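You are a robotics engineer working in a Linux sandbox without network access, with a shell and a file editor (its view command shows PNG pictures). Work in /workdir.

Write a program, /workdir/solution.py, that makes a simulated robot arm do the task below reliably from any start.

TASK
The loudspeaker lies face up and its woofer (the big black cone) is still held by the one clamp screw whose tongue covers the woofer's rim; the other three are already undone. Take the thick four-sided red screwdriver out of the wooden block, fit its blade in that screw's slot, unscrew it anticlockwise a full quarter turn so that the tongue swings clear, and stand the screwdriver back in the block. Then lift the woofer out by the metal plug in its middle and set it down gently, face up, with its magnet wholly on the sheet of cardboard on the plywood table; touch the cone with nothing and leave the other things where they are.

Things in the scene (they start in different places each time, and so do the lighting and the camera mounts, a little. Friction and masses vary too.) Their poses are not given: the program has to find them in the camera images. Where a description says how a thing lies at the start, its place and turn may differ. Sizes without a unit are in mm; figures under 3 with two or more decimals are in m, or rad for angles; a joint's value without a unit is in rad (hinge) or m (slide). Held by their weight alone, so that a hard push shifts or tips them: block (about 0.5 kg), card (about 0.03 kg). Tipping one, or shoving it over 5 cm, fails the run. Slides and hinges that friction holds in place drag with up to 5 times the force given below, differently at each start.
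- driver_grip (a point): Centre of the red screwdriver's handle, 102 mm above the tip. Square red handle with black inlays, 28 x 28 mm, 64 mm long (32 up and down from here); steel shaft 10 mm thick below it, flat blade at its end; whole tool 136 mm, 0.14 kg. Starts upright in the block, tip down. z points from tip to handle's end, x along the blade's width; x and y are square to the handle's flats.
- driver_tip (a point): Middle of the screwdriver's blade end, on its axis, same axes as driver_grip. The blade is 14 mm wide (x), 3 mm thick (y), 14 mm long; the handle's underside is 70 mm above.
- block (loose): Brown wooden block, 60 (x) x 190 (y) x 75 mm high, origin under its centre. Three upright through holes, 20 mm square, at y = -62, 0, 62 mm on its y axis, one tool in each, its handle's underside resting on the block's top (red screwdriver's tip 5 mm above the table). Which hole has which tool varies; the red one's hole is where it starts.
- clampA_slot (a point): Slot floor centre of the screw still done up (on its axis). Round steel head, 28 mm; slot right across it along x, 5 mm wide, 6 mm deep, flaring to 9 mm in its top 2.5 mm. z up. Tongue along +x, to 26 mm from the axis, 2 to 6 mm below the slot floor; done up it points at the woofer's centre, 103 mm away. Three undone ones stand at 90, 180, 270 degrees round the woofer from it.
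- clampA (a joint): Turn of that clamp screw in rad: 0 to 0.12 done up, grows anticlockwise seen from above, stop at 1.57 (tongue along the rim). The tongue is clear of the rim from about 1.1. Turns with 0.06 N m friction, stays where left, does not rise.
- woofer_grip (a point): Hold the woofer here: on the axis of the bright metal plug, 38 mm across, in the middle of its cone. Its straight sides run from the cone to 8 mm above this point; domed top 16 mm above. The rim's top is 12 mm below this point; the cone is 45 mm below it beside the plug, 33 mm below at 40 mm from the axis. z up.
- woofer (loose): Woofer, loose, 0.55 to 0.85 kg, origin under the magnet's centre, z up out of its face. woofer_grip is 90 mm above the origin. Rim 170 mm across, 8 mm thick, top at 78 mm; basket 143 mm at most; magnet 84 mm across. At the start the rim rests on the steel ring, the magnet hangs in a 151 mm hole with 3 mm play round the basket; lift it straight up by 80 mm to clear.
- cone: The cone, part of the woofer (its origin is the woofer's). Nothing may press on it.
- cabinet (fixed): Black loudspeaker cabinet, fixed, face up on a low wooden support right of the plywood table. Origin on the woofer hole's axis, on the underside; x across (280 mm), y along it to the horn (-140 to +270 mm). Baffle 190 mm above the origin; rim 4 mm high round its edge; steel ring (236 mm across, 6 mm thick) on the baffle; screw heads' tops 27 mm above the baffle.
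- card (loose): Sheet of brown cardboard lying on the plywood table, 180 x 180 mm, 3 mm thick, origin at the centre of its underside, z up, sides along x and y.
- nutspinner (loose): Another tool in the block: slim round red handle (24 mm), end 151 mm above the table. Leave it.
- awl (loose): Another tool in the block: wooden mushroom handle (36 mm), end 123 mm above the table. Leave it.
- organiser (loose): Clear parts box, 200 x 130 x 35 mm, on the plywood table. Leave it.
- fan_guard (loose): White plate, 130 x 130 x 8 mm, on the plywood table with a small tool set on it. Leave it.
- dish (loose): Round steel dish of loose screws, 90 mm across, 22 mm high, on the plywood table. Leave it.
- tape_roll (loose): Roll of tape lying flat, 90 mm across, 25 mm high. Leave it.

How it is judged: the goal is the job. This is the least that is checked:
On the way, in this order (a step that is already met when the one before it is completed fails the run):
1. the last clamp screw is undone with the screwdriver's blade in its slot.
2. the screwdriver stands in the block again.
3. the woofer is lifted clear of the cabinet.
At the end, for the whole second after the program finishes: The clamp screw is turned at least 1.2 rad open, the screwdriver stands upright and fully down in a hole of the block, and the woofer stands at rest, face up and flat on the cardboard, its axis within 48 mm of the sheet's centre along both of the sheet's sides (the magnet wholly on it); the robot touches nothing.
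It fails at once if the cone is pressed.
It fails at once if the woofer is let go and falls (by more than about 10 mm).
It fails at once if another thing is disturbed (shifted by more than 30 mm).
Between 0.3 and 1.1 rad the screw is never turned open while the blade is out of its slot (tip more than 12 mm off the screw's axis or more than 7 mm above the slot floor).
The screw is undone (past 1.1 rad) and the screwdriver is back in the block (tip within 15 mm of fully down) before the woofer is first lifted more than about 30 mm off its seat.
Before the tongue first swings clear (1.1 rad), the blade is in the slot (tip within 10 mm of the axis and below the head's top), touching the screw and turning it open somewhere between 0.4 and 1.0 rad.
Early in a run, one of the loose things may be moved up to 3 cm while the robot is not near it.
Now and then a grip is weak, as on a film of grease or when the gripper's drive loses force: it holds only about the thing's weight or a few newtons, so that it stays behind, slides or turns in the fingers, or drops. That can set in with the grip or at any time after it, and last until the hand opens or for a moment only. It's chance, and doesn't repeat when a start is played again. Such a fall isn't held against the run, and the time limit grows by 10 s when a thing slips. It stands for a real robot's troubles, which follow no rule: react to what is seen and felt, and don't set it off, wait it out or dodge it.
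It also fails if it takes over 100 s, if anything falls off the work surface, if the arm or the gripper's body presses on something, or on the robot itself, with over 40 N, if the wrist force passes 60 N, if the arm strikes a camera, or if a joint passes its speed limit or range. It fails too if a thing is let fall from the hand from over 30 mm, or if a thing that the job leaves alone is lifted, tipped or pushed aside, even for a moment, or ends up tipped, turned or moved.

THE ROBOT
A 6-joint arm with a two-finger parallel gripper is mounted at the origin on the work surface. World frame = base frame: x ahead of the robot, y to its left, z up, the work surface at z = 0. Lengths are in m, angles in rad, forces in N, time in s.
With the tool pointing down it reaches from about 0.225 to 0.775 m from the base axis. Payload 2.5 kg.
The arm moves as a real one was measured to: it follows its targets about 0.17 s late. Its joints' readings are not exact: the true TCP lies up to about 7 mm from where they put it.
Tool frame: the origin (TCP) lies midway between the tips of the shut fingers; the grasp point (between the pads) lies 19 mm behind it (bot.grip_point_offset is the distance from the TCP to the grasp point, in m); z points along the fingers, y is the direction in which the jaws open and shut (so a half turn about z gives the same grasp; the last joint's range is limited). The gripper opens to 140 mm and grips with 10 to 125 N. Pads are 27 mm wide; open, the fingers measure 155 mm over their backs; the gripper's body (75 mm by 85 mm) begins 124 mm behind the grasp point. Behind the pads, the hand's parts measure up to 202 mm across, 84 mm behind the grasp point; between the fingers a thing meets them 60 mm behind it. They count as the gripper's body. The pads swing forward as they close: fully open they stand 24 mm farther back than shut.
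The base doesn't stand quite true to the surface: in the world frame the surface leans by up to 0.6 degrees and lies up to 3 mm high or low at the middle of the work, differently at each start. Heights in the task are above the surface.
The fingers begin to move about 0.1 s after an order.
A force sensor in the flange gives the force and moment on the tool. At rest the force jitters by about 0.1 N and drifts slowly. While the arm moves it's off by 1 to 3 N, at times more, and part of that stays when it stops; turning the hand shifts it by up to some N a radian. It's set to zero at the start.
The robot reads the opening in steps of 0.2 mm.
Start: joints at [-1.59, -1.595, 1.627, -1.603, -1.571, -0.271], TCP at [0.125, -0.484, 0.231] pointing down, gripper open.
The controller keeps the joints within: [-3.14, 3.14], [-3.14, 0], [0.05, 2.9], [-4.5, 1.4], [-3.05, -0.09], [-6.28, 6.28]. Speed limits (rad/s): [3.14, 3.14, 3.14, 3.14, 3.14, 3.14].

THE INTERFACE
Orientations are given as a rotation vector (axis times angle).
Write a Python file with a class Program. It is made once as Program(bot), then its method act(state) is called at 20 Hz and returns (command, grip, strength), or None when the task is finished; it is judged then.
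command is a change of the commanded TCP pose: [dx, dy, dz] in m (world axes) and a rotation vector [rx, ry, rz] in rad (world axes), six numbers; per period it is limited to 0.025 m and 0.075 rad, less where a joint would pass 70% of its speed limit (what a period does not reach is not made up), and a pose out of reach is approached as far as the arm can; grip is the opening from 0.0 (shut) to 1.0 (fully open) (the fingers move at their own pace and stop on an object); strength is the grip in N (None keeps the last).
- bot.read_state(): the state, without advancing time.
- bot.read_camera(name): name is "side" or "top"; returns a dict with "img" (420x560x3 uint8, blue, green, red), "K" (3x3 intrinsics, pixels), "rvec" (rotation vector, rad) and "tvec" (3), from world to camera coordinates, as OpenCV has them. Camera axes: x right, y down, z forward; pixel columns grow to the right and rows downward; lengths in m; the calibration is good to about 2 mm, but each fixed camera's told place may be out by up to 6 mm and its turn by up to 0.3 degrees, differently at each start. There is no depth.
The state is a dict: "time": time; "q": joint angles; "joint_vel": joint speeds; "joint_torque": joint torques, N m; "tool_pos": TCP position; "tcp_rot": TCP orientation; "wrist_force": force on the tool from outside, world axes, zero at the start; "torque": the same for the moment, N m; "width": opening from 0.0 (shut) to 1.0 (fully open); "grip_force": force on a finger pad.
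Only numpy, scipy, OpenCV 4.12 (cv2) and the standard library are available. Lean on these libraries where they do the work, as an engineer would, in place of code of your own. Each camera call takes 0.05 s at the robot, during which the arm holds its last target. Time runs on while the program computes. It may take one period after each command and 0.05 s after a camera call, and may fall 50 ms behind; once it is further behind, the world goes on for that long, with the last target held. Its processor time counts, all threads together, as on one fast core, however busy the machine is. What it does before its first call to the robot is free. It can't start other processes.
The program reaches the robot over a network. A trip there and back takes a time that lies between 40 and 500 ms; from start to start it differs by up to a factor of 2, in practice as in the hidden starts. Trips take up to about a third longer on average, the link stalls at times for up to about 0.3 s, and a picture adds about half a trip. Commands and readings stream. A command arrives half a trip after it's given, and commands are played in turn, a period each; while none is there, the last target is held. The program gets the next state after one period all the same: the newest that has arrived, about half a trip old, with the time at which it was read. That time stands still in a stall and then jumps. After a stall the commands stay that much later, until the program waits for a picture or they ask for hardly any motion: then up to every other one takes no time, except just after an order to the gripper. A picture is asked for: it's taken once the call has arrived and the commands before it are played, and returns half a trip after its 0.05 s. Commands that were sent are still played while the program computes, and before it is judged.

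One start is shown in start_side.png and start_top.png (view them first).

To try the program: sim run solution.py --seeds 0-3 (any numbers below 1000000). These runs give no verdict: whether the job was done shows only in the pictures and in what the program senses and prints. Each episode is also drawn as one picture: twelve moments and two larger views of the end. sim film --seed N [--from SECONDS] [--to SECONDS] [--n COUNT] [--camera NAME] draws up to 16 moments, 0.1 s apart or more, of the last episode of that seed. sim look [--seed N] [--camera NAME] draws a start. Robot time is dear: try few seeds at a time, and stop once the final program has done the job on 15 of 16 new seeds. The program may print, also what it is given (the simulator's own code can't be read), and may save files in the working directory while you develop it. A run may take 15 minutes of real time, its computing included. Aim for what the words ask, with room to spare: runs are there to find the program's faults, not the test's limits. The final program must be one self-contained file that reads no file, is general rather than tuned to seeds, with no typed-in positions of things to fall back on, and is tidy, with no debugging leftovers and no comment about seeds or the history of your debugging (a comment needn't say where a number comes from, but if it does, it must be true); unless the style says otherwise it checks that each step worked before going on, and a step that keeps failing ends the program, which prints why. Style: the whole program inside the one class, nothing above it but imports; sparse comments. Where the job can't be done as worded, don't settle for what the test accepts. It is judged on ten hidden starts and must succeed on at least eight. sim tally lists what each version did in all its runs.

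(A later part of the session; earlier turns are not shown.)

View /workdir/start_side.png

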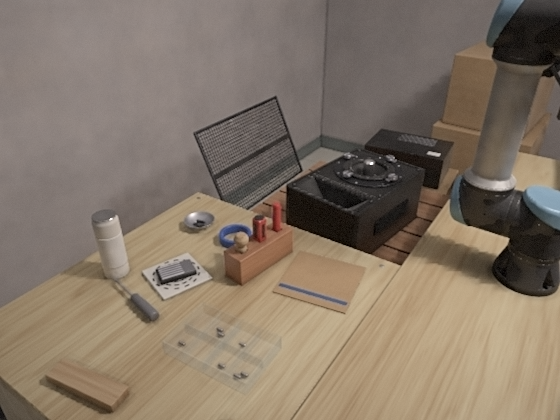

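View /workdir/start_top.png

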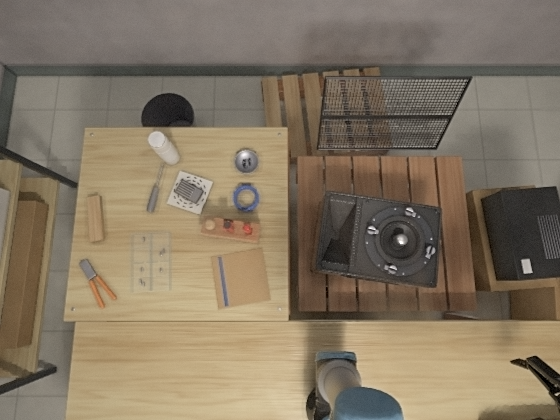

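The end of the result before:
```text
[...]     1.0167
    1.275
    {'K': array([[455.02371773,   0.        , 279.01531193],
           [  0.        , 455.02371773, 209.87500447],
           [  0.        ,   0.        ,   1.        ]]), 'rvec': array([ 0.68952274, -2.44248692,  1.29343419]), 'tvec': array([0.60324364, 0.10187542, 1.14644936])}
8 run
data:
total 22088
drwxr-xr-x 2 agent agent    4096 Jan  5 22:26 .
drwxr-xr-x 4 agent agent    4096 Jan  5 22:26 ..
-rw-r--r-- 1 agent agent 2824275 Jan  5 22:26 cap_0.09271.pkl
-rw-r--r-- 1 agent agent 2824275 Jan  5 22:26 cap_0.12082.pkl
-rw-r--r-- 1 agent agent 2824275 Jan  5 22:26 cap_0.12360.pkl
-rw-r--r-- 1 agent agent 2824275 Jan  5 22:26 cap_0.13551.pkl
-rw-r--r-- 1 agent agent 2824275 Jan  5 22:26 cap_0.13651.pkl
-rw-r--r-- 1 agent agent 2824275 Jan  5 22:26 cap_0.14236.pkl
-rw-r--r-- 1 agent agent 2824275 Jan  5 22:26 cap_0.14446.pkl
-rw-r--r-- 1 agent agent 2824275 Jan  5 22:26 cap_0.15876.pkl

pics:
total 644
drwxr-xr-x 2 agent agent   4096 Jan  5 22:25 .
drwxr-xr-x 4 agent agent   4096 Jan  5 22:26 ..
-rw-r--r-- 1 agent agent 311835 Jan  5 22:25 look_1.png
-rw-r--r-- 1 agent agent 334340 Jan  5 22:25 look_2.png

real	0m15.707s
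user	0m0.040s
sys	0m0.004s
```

```bash
cd /workdir/data; i=0; for t in 13551 15876 12360 14236 09271 14446 12082 13651; do mv cap_0.$t.pkl s$i.pkl; i=$((i+1)); done; cd ..
cat > v.py <<'E'
import pickle,cv2,numpy as np
def load(i): return pickle.load(open(f'/workdir/data/s{i}.pkl','rb'))
def grid(ims,n):
    while len(ims)%n: ims.append(ims[0]*0)
    return np.vstack([np.hstack(ims[i:i+n]) for i in range(0,len(ims),n)])
def crop(im,x,y,w,h,s): return cv2.resize(im[y:y+h,x:x+w],None,fx=s,fy=s,interpolation=cv2.INTER_CUBIC)
if __name__=='__main__':
    D=[load(i) for i in range(8)]
    for d in D:
        for n in('top','side'):
            c=d[n][0];R=cv2.Rodrigues(c['rvec'])[0];print(n,(-R.T@c['tvec']).round(3),np.std(c['img'].astype(float)-d[n][1]['img']),end=' ')
        print()
    cv2.imwrite('pics/a.png',grid([crop(d['top'][0]['img'],170,140,310,190,3) for d in D],2))
    cv2.imwrite('pics/b.png',grid([crop(d['side'][0]['img'],170,120,290,210,3) for d in D],2))
E
python3 v.py
```

View /workdir/pics/a.png

View /workdir/pics/b.png

```text
top [0.402 0.128 1.223] 2.6289595913930905 side [0.028 1.075 0.721] 2.250793402899127 
top [0.395 0.146 1.243] 2.6372410737528966 side [0.033 1.094 0.732] 2.6118409196953776 
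top [0.394 0.153 1.246] 3.091671784092213 side [0.022 1.092 0.754] 2.2792904604231268 
top [0.397 0.142 1.243] 2.818606476561684 side [0.    1.101 0.708] 2.296632482916212 
top [0.393 0.134 1.249] 2.714990814132967 side [0.047 1.067 0.747] 2.211122539496544 
top [0.395 0.146 1.232] 3.0328475356004176 side [0.01  1.084 0.74 ] 2.2319348206405594 
top [0.431 0.129 1.239] 2.792760983432209 side [0.033 1.078 0.734] 2.2613228199500925 
top [0.376 0.126 1.225] 2.7680002408212445 side [0.006 1.069 0.739] 2.3083891657487166
```

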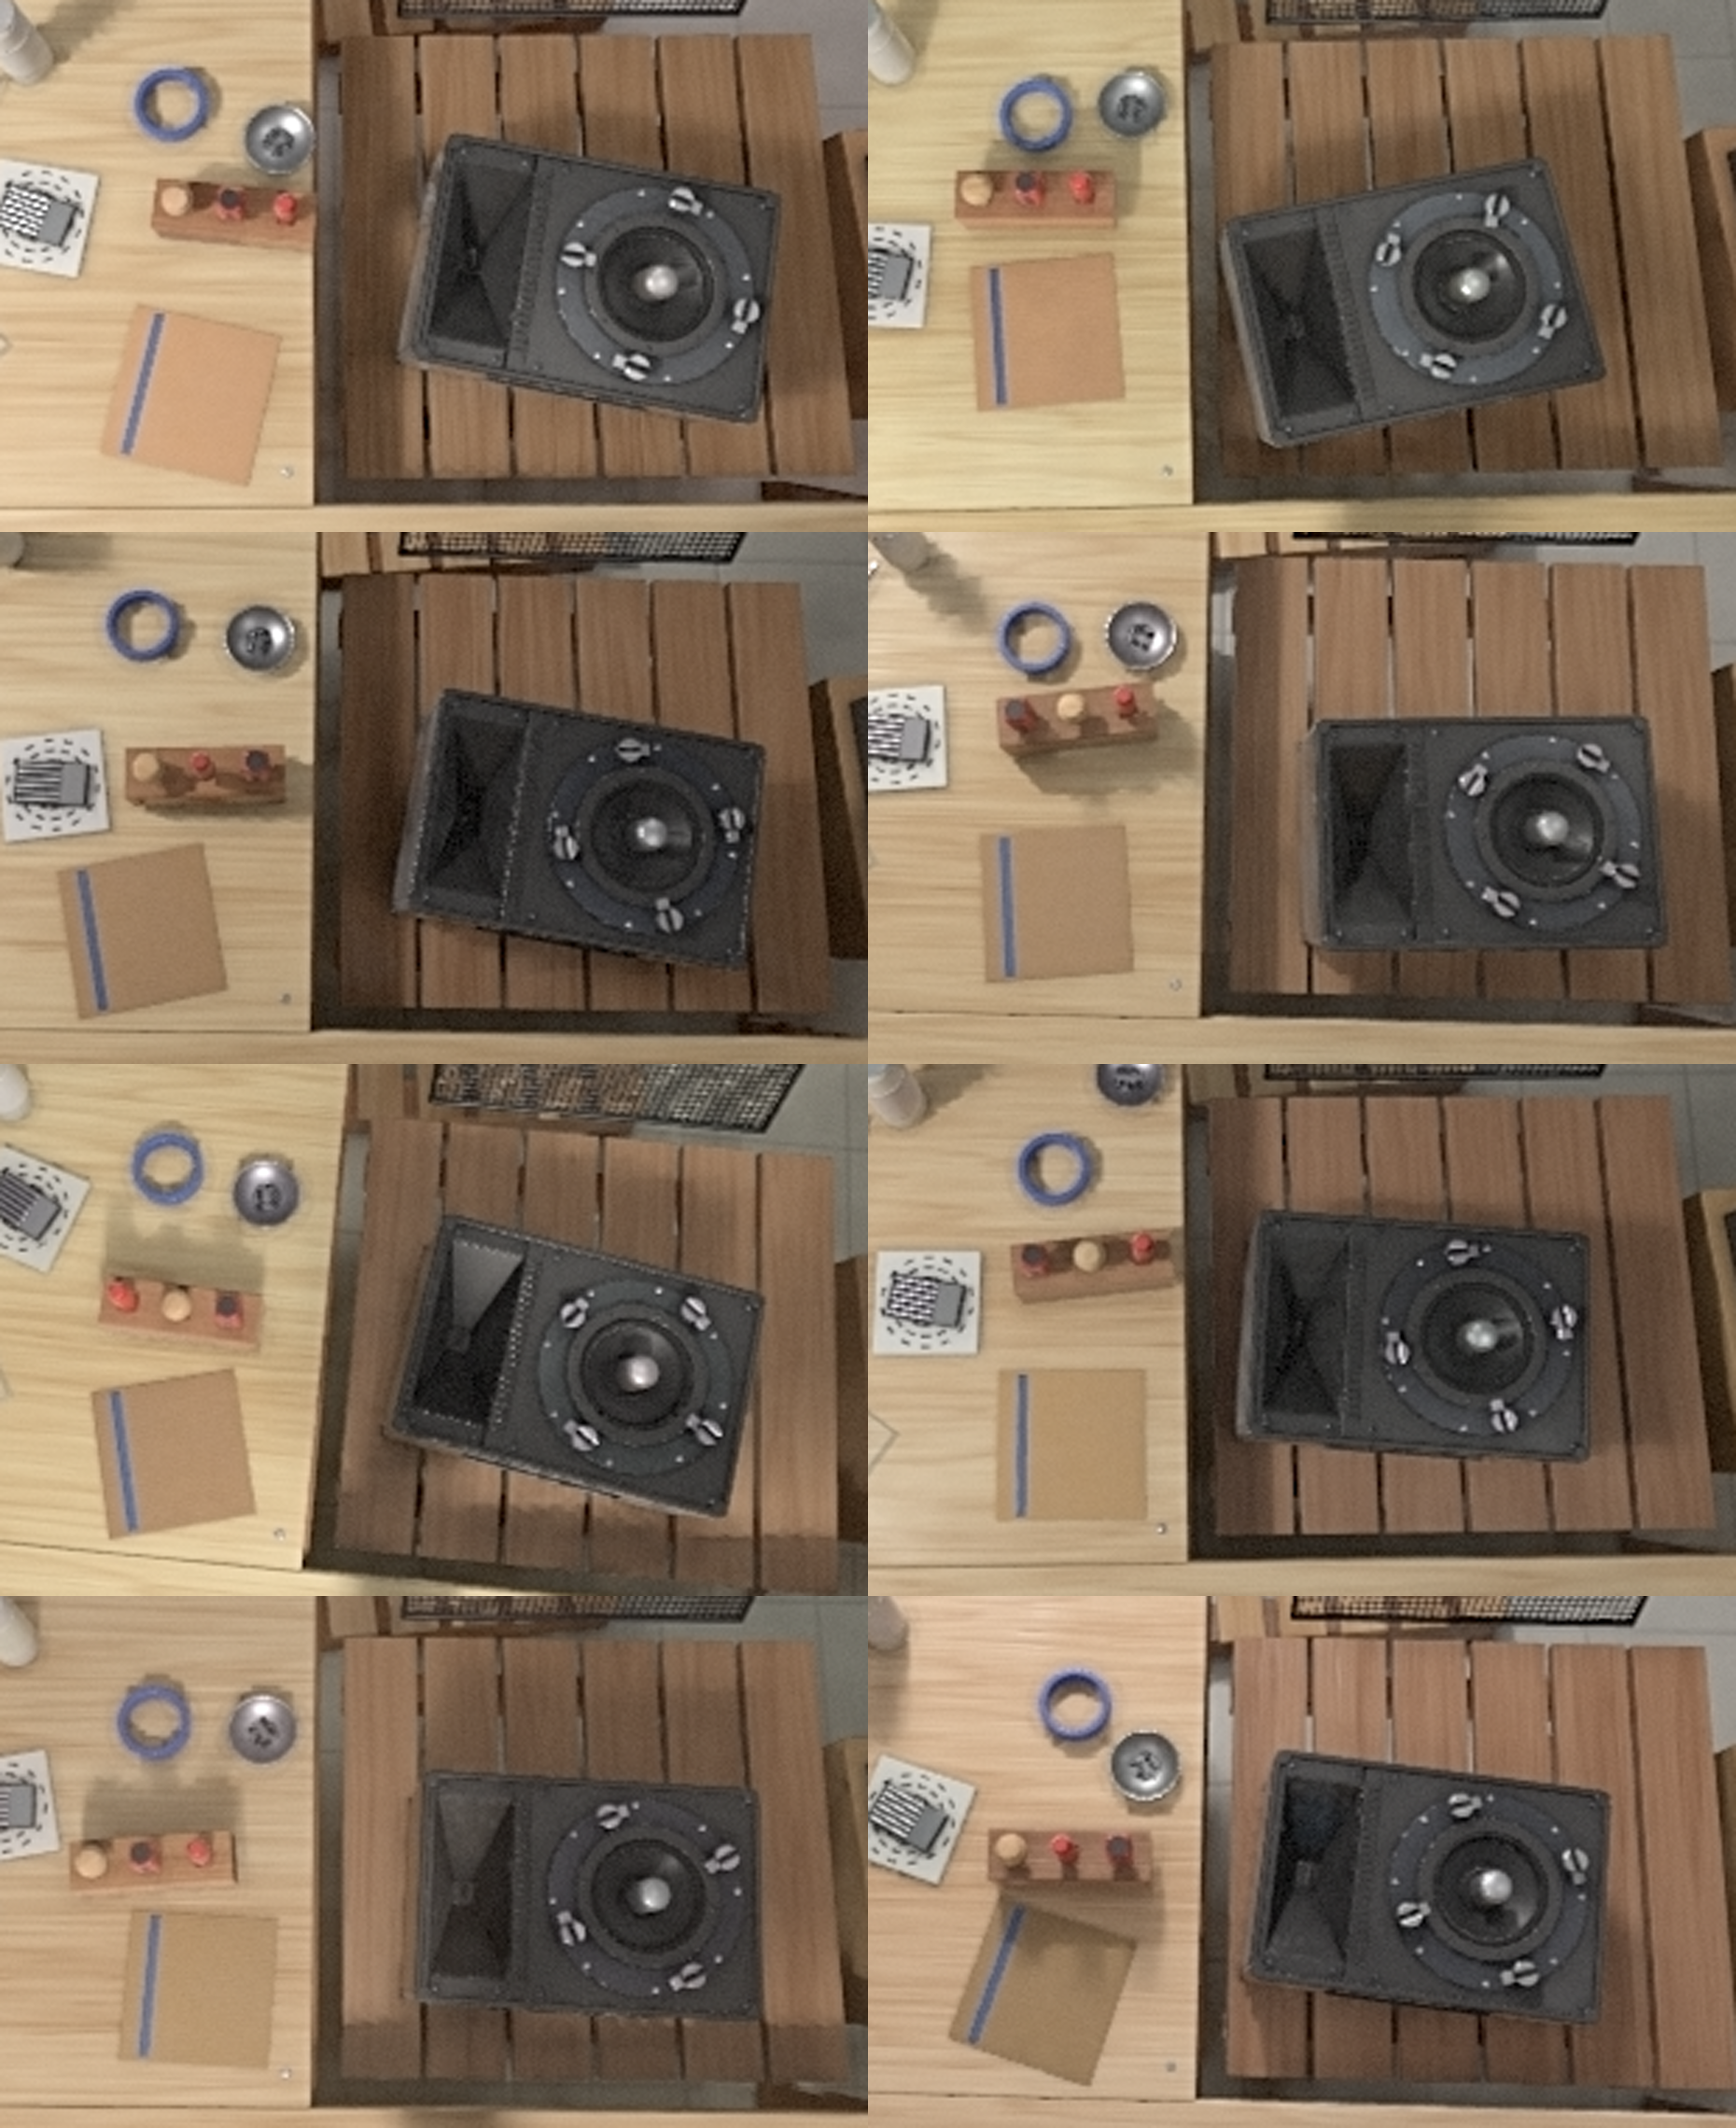

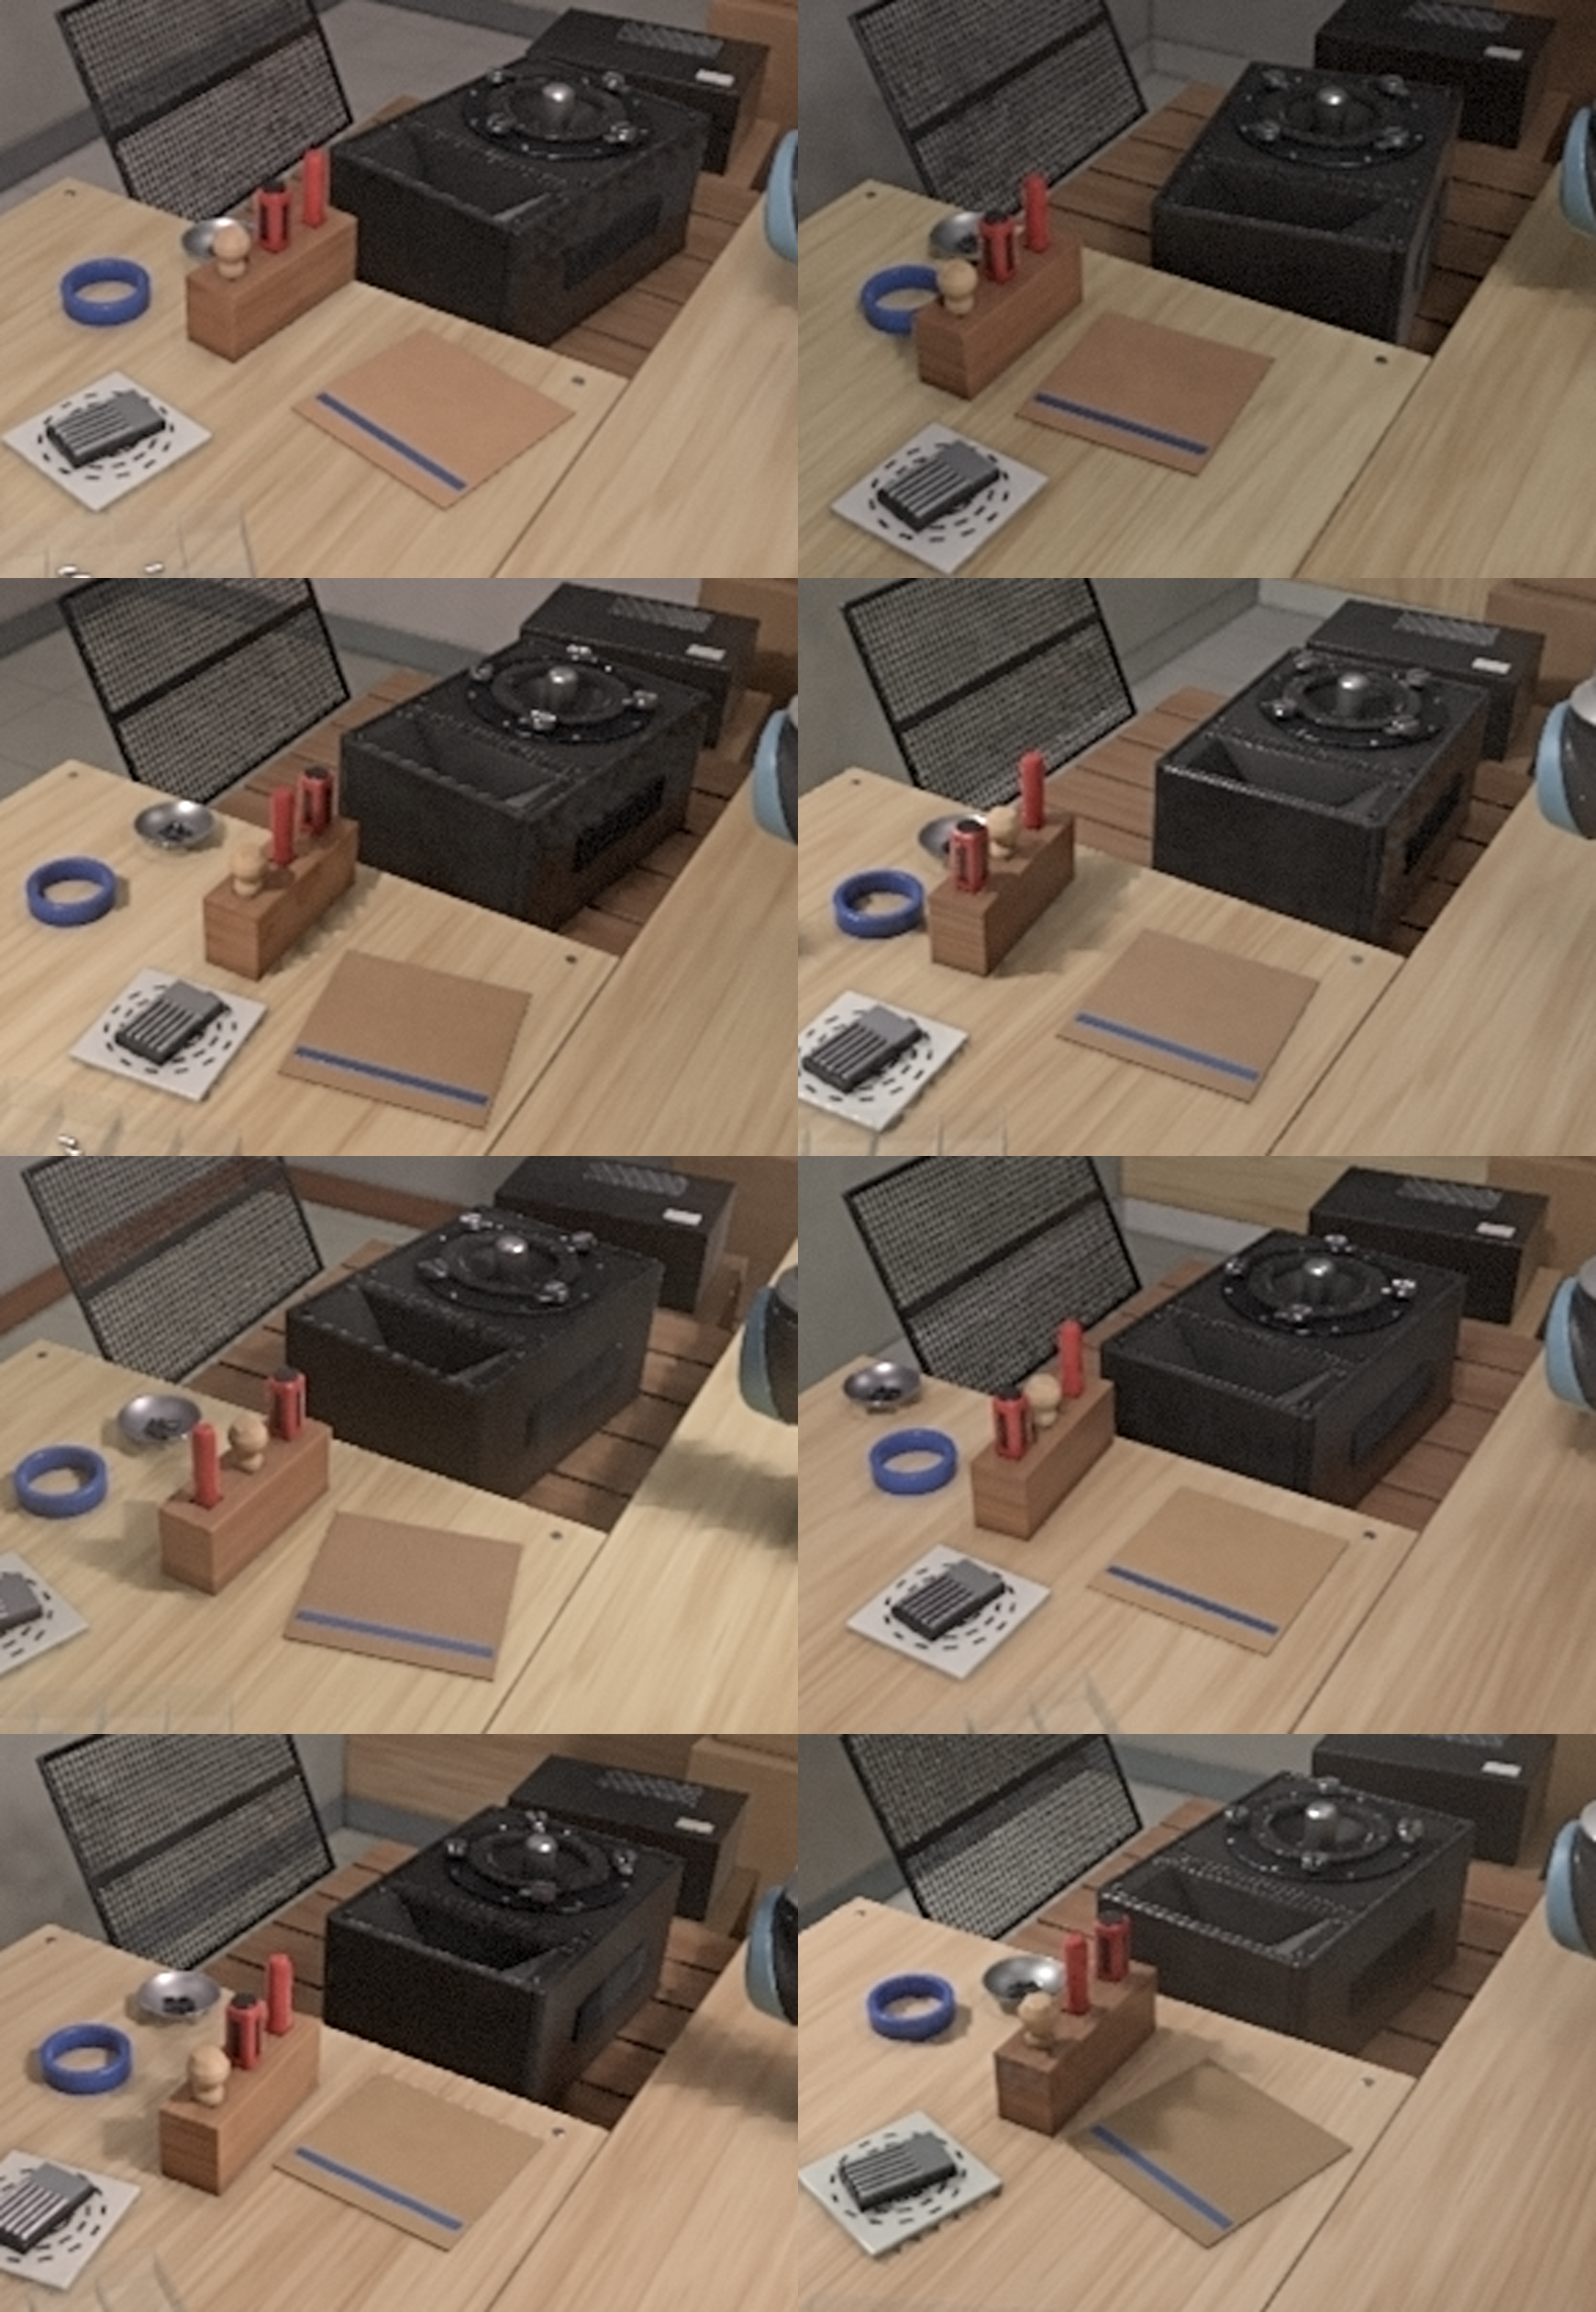

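```bash
cd /workdir; cat >> v.py <<'E'
def cam(c):
    R=cv2.Rodrigues(c['rvec'])[0]; return c['K']@np.c_[R,c['tvec']]
def proj(c,P):
    P=np.asarray(P,float);M=cam(c);u=P@M[:,:3].T+M[:,3];return u[...,:2]/u[...,2:]
def back(c,uv,z):
    R=cv2.Rodrigues(c['rvec'])[0];o=-R.T@c['tvec'];d=R.T@np.linalg.inv(c['K'])@np.r_[uv,1];return o+d*(z-o[2])/d[2]
E
cat > z.py <<'E'
from v import *
D=[load(i) for i in range(8)]
A=[];B=[];C=[]
for d in D:
    for n,L in(('top',A),('side',B)):
        im=((d[n][0]['img'].astype(float)+d[n][1]['img'])/2).astype(np.uint8)
        f=im.astype(float);m=(f[...,2]>2.1*f[...,1])&(f[...,2]>90)&(f[...,1]<f[...,0]*1.25);m[:,:150]=0;m[:,330:]=0
        y,x=np.nonzero(m);x=int(np.mean(x));y=int(np.mean(y))
        L.append(crop(im,x-55,y-20,110,40,8) if n=='top' else crop(im,x-38,y-30,66,70,7))
cv2.imwrite('pics/a.png',grid(A,2));cv2.imwrite('pics/b.png',grid(B,4))
E
python3 z.py
```

View /workdir/pics/a.png

View /workdir/pics/b.png

```text
numpy/_core/fromnumeric.py:3860: RuntimeWarning: Mean of empty slice.
  return _methods._mean(a, axis=axis, dtype=dtype,
numpy/_core/_methods.py:144: RuntimeWarning: invalid value encountered in scalar divide
  ret = ret.dtype.type(ret / rcount)
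Traceback (most recent call last):
  File "/workdir/z.py", line 8, in <module>
    y,x=np.nonzero(m);x=int(np.mean(x));y=int(np.mean(y))
                        ~~~^^^^^^^^^^^^
ValueError: cannot convert float NaN to integer
```

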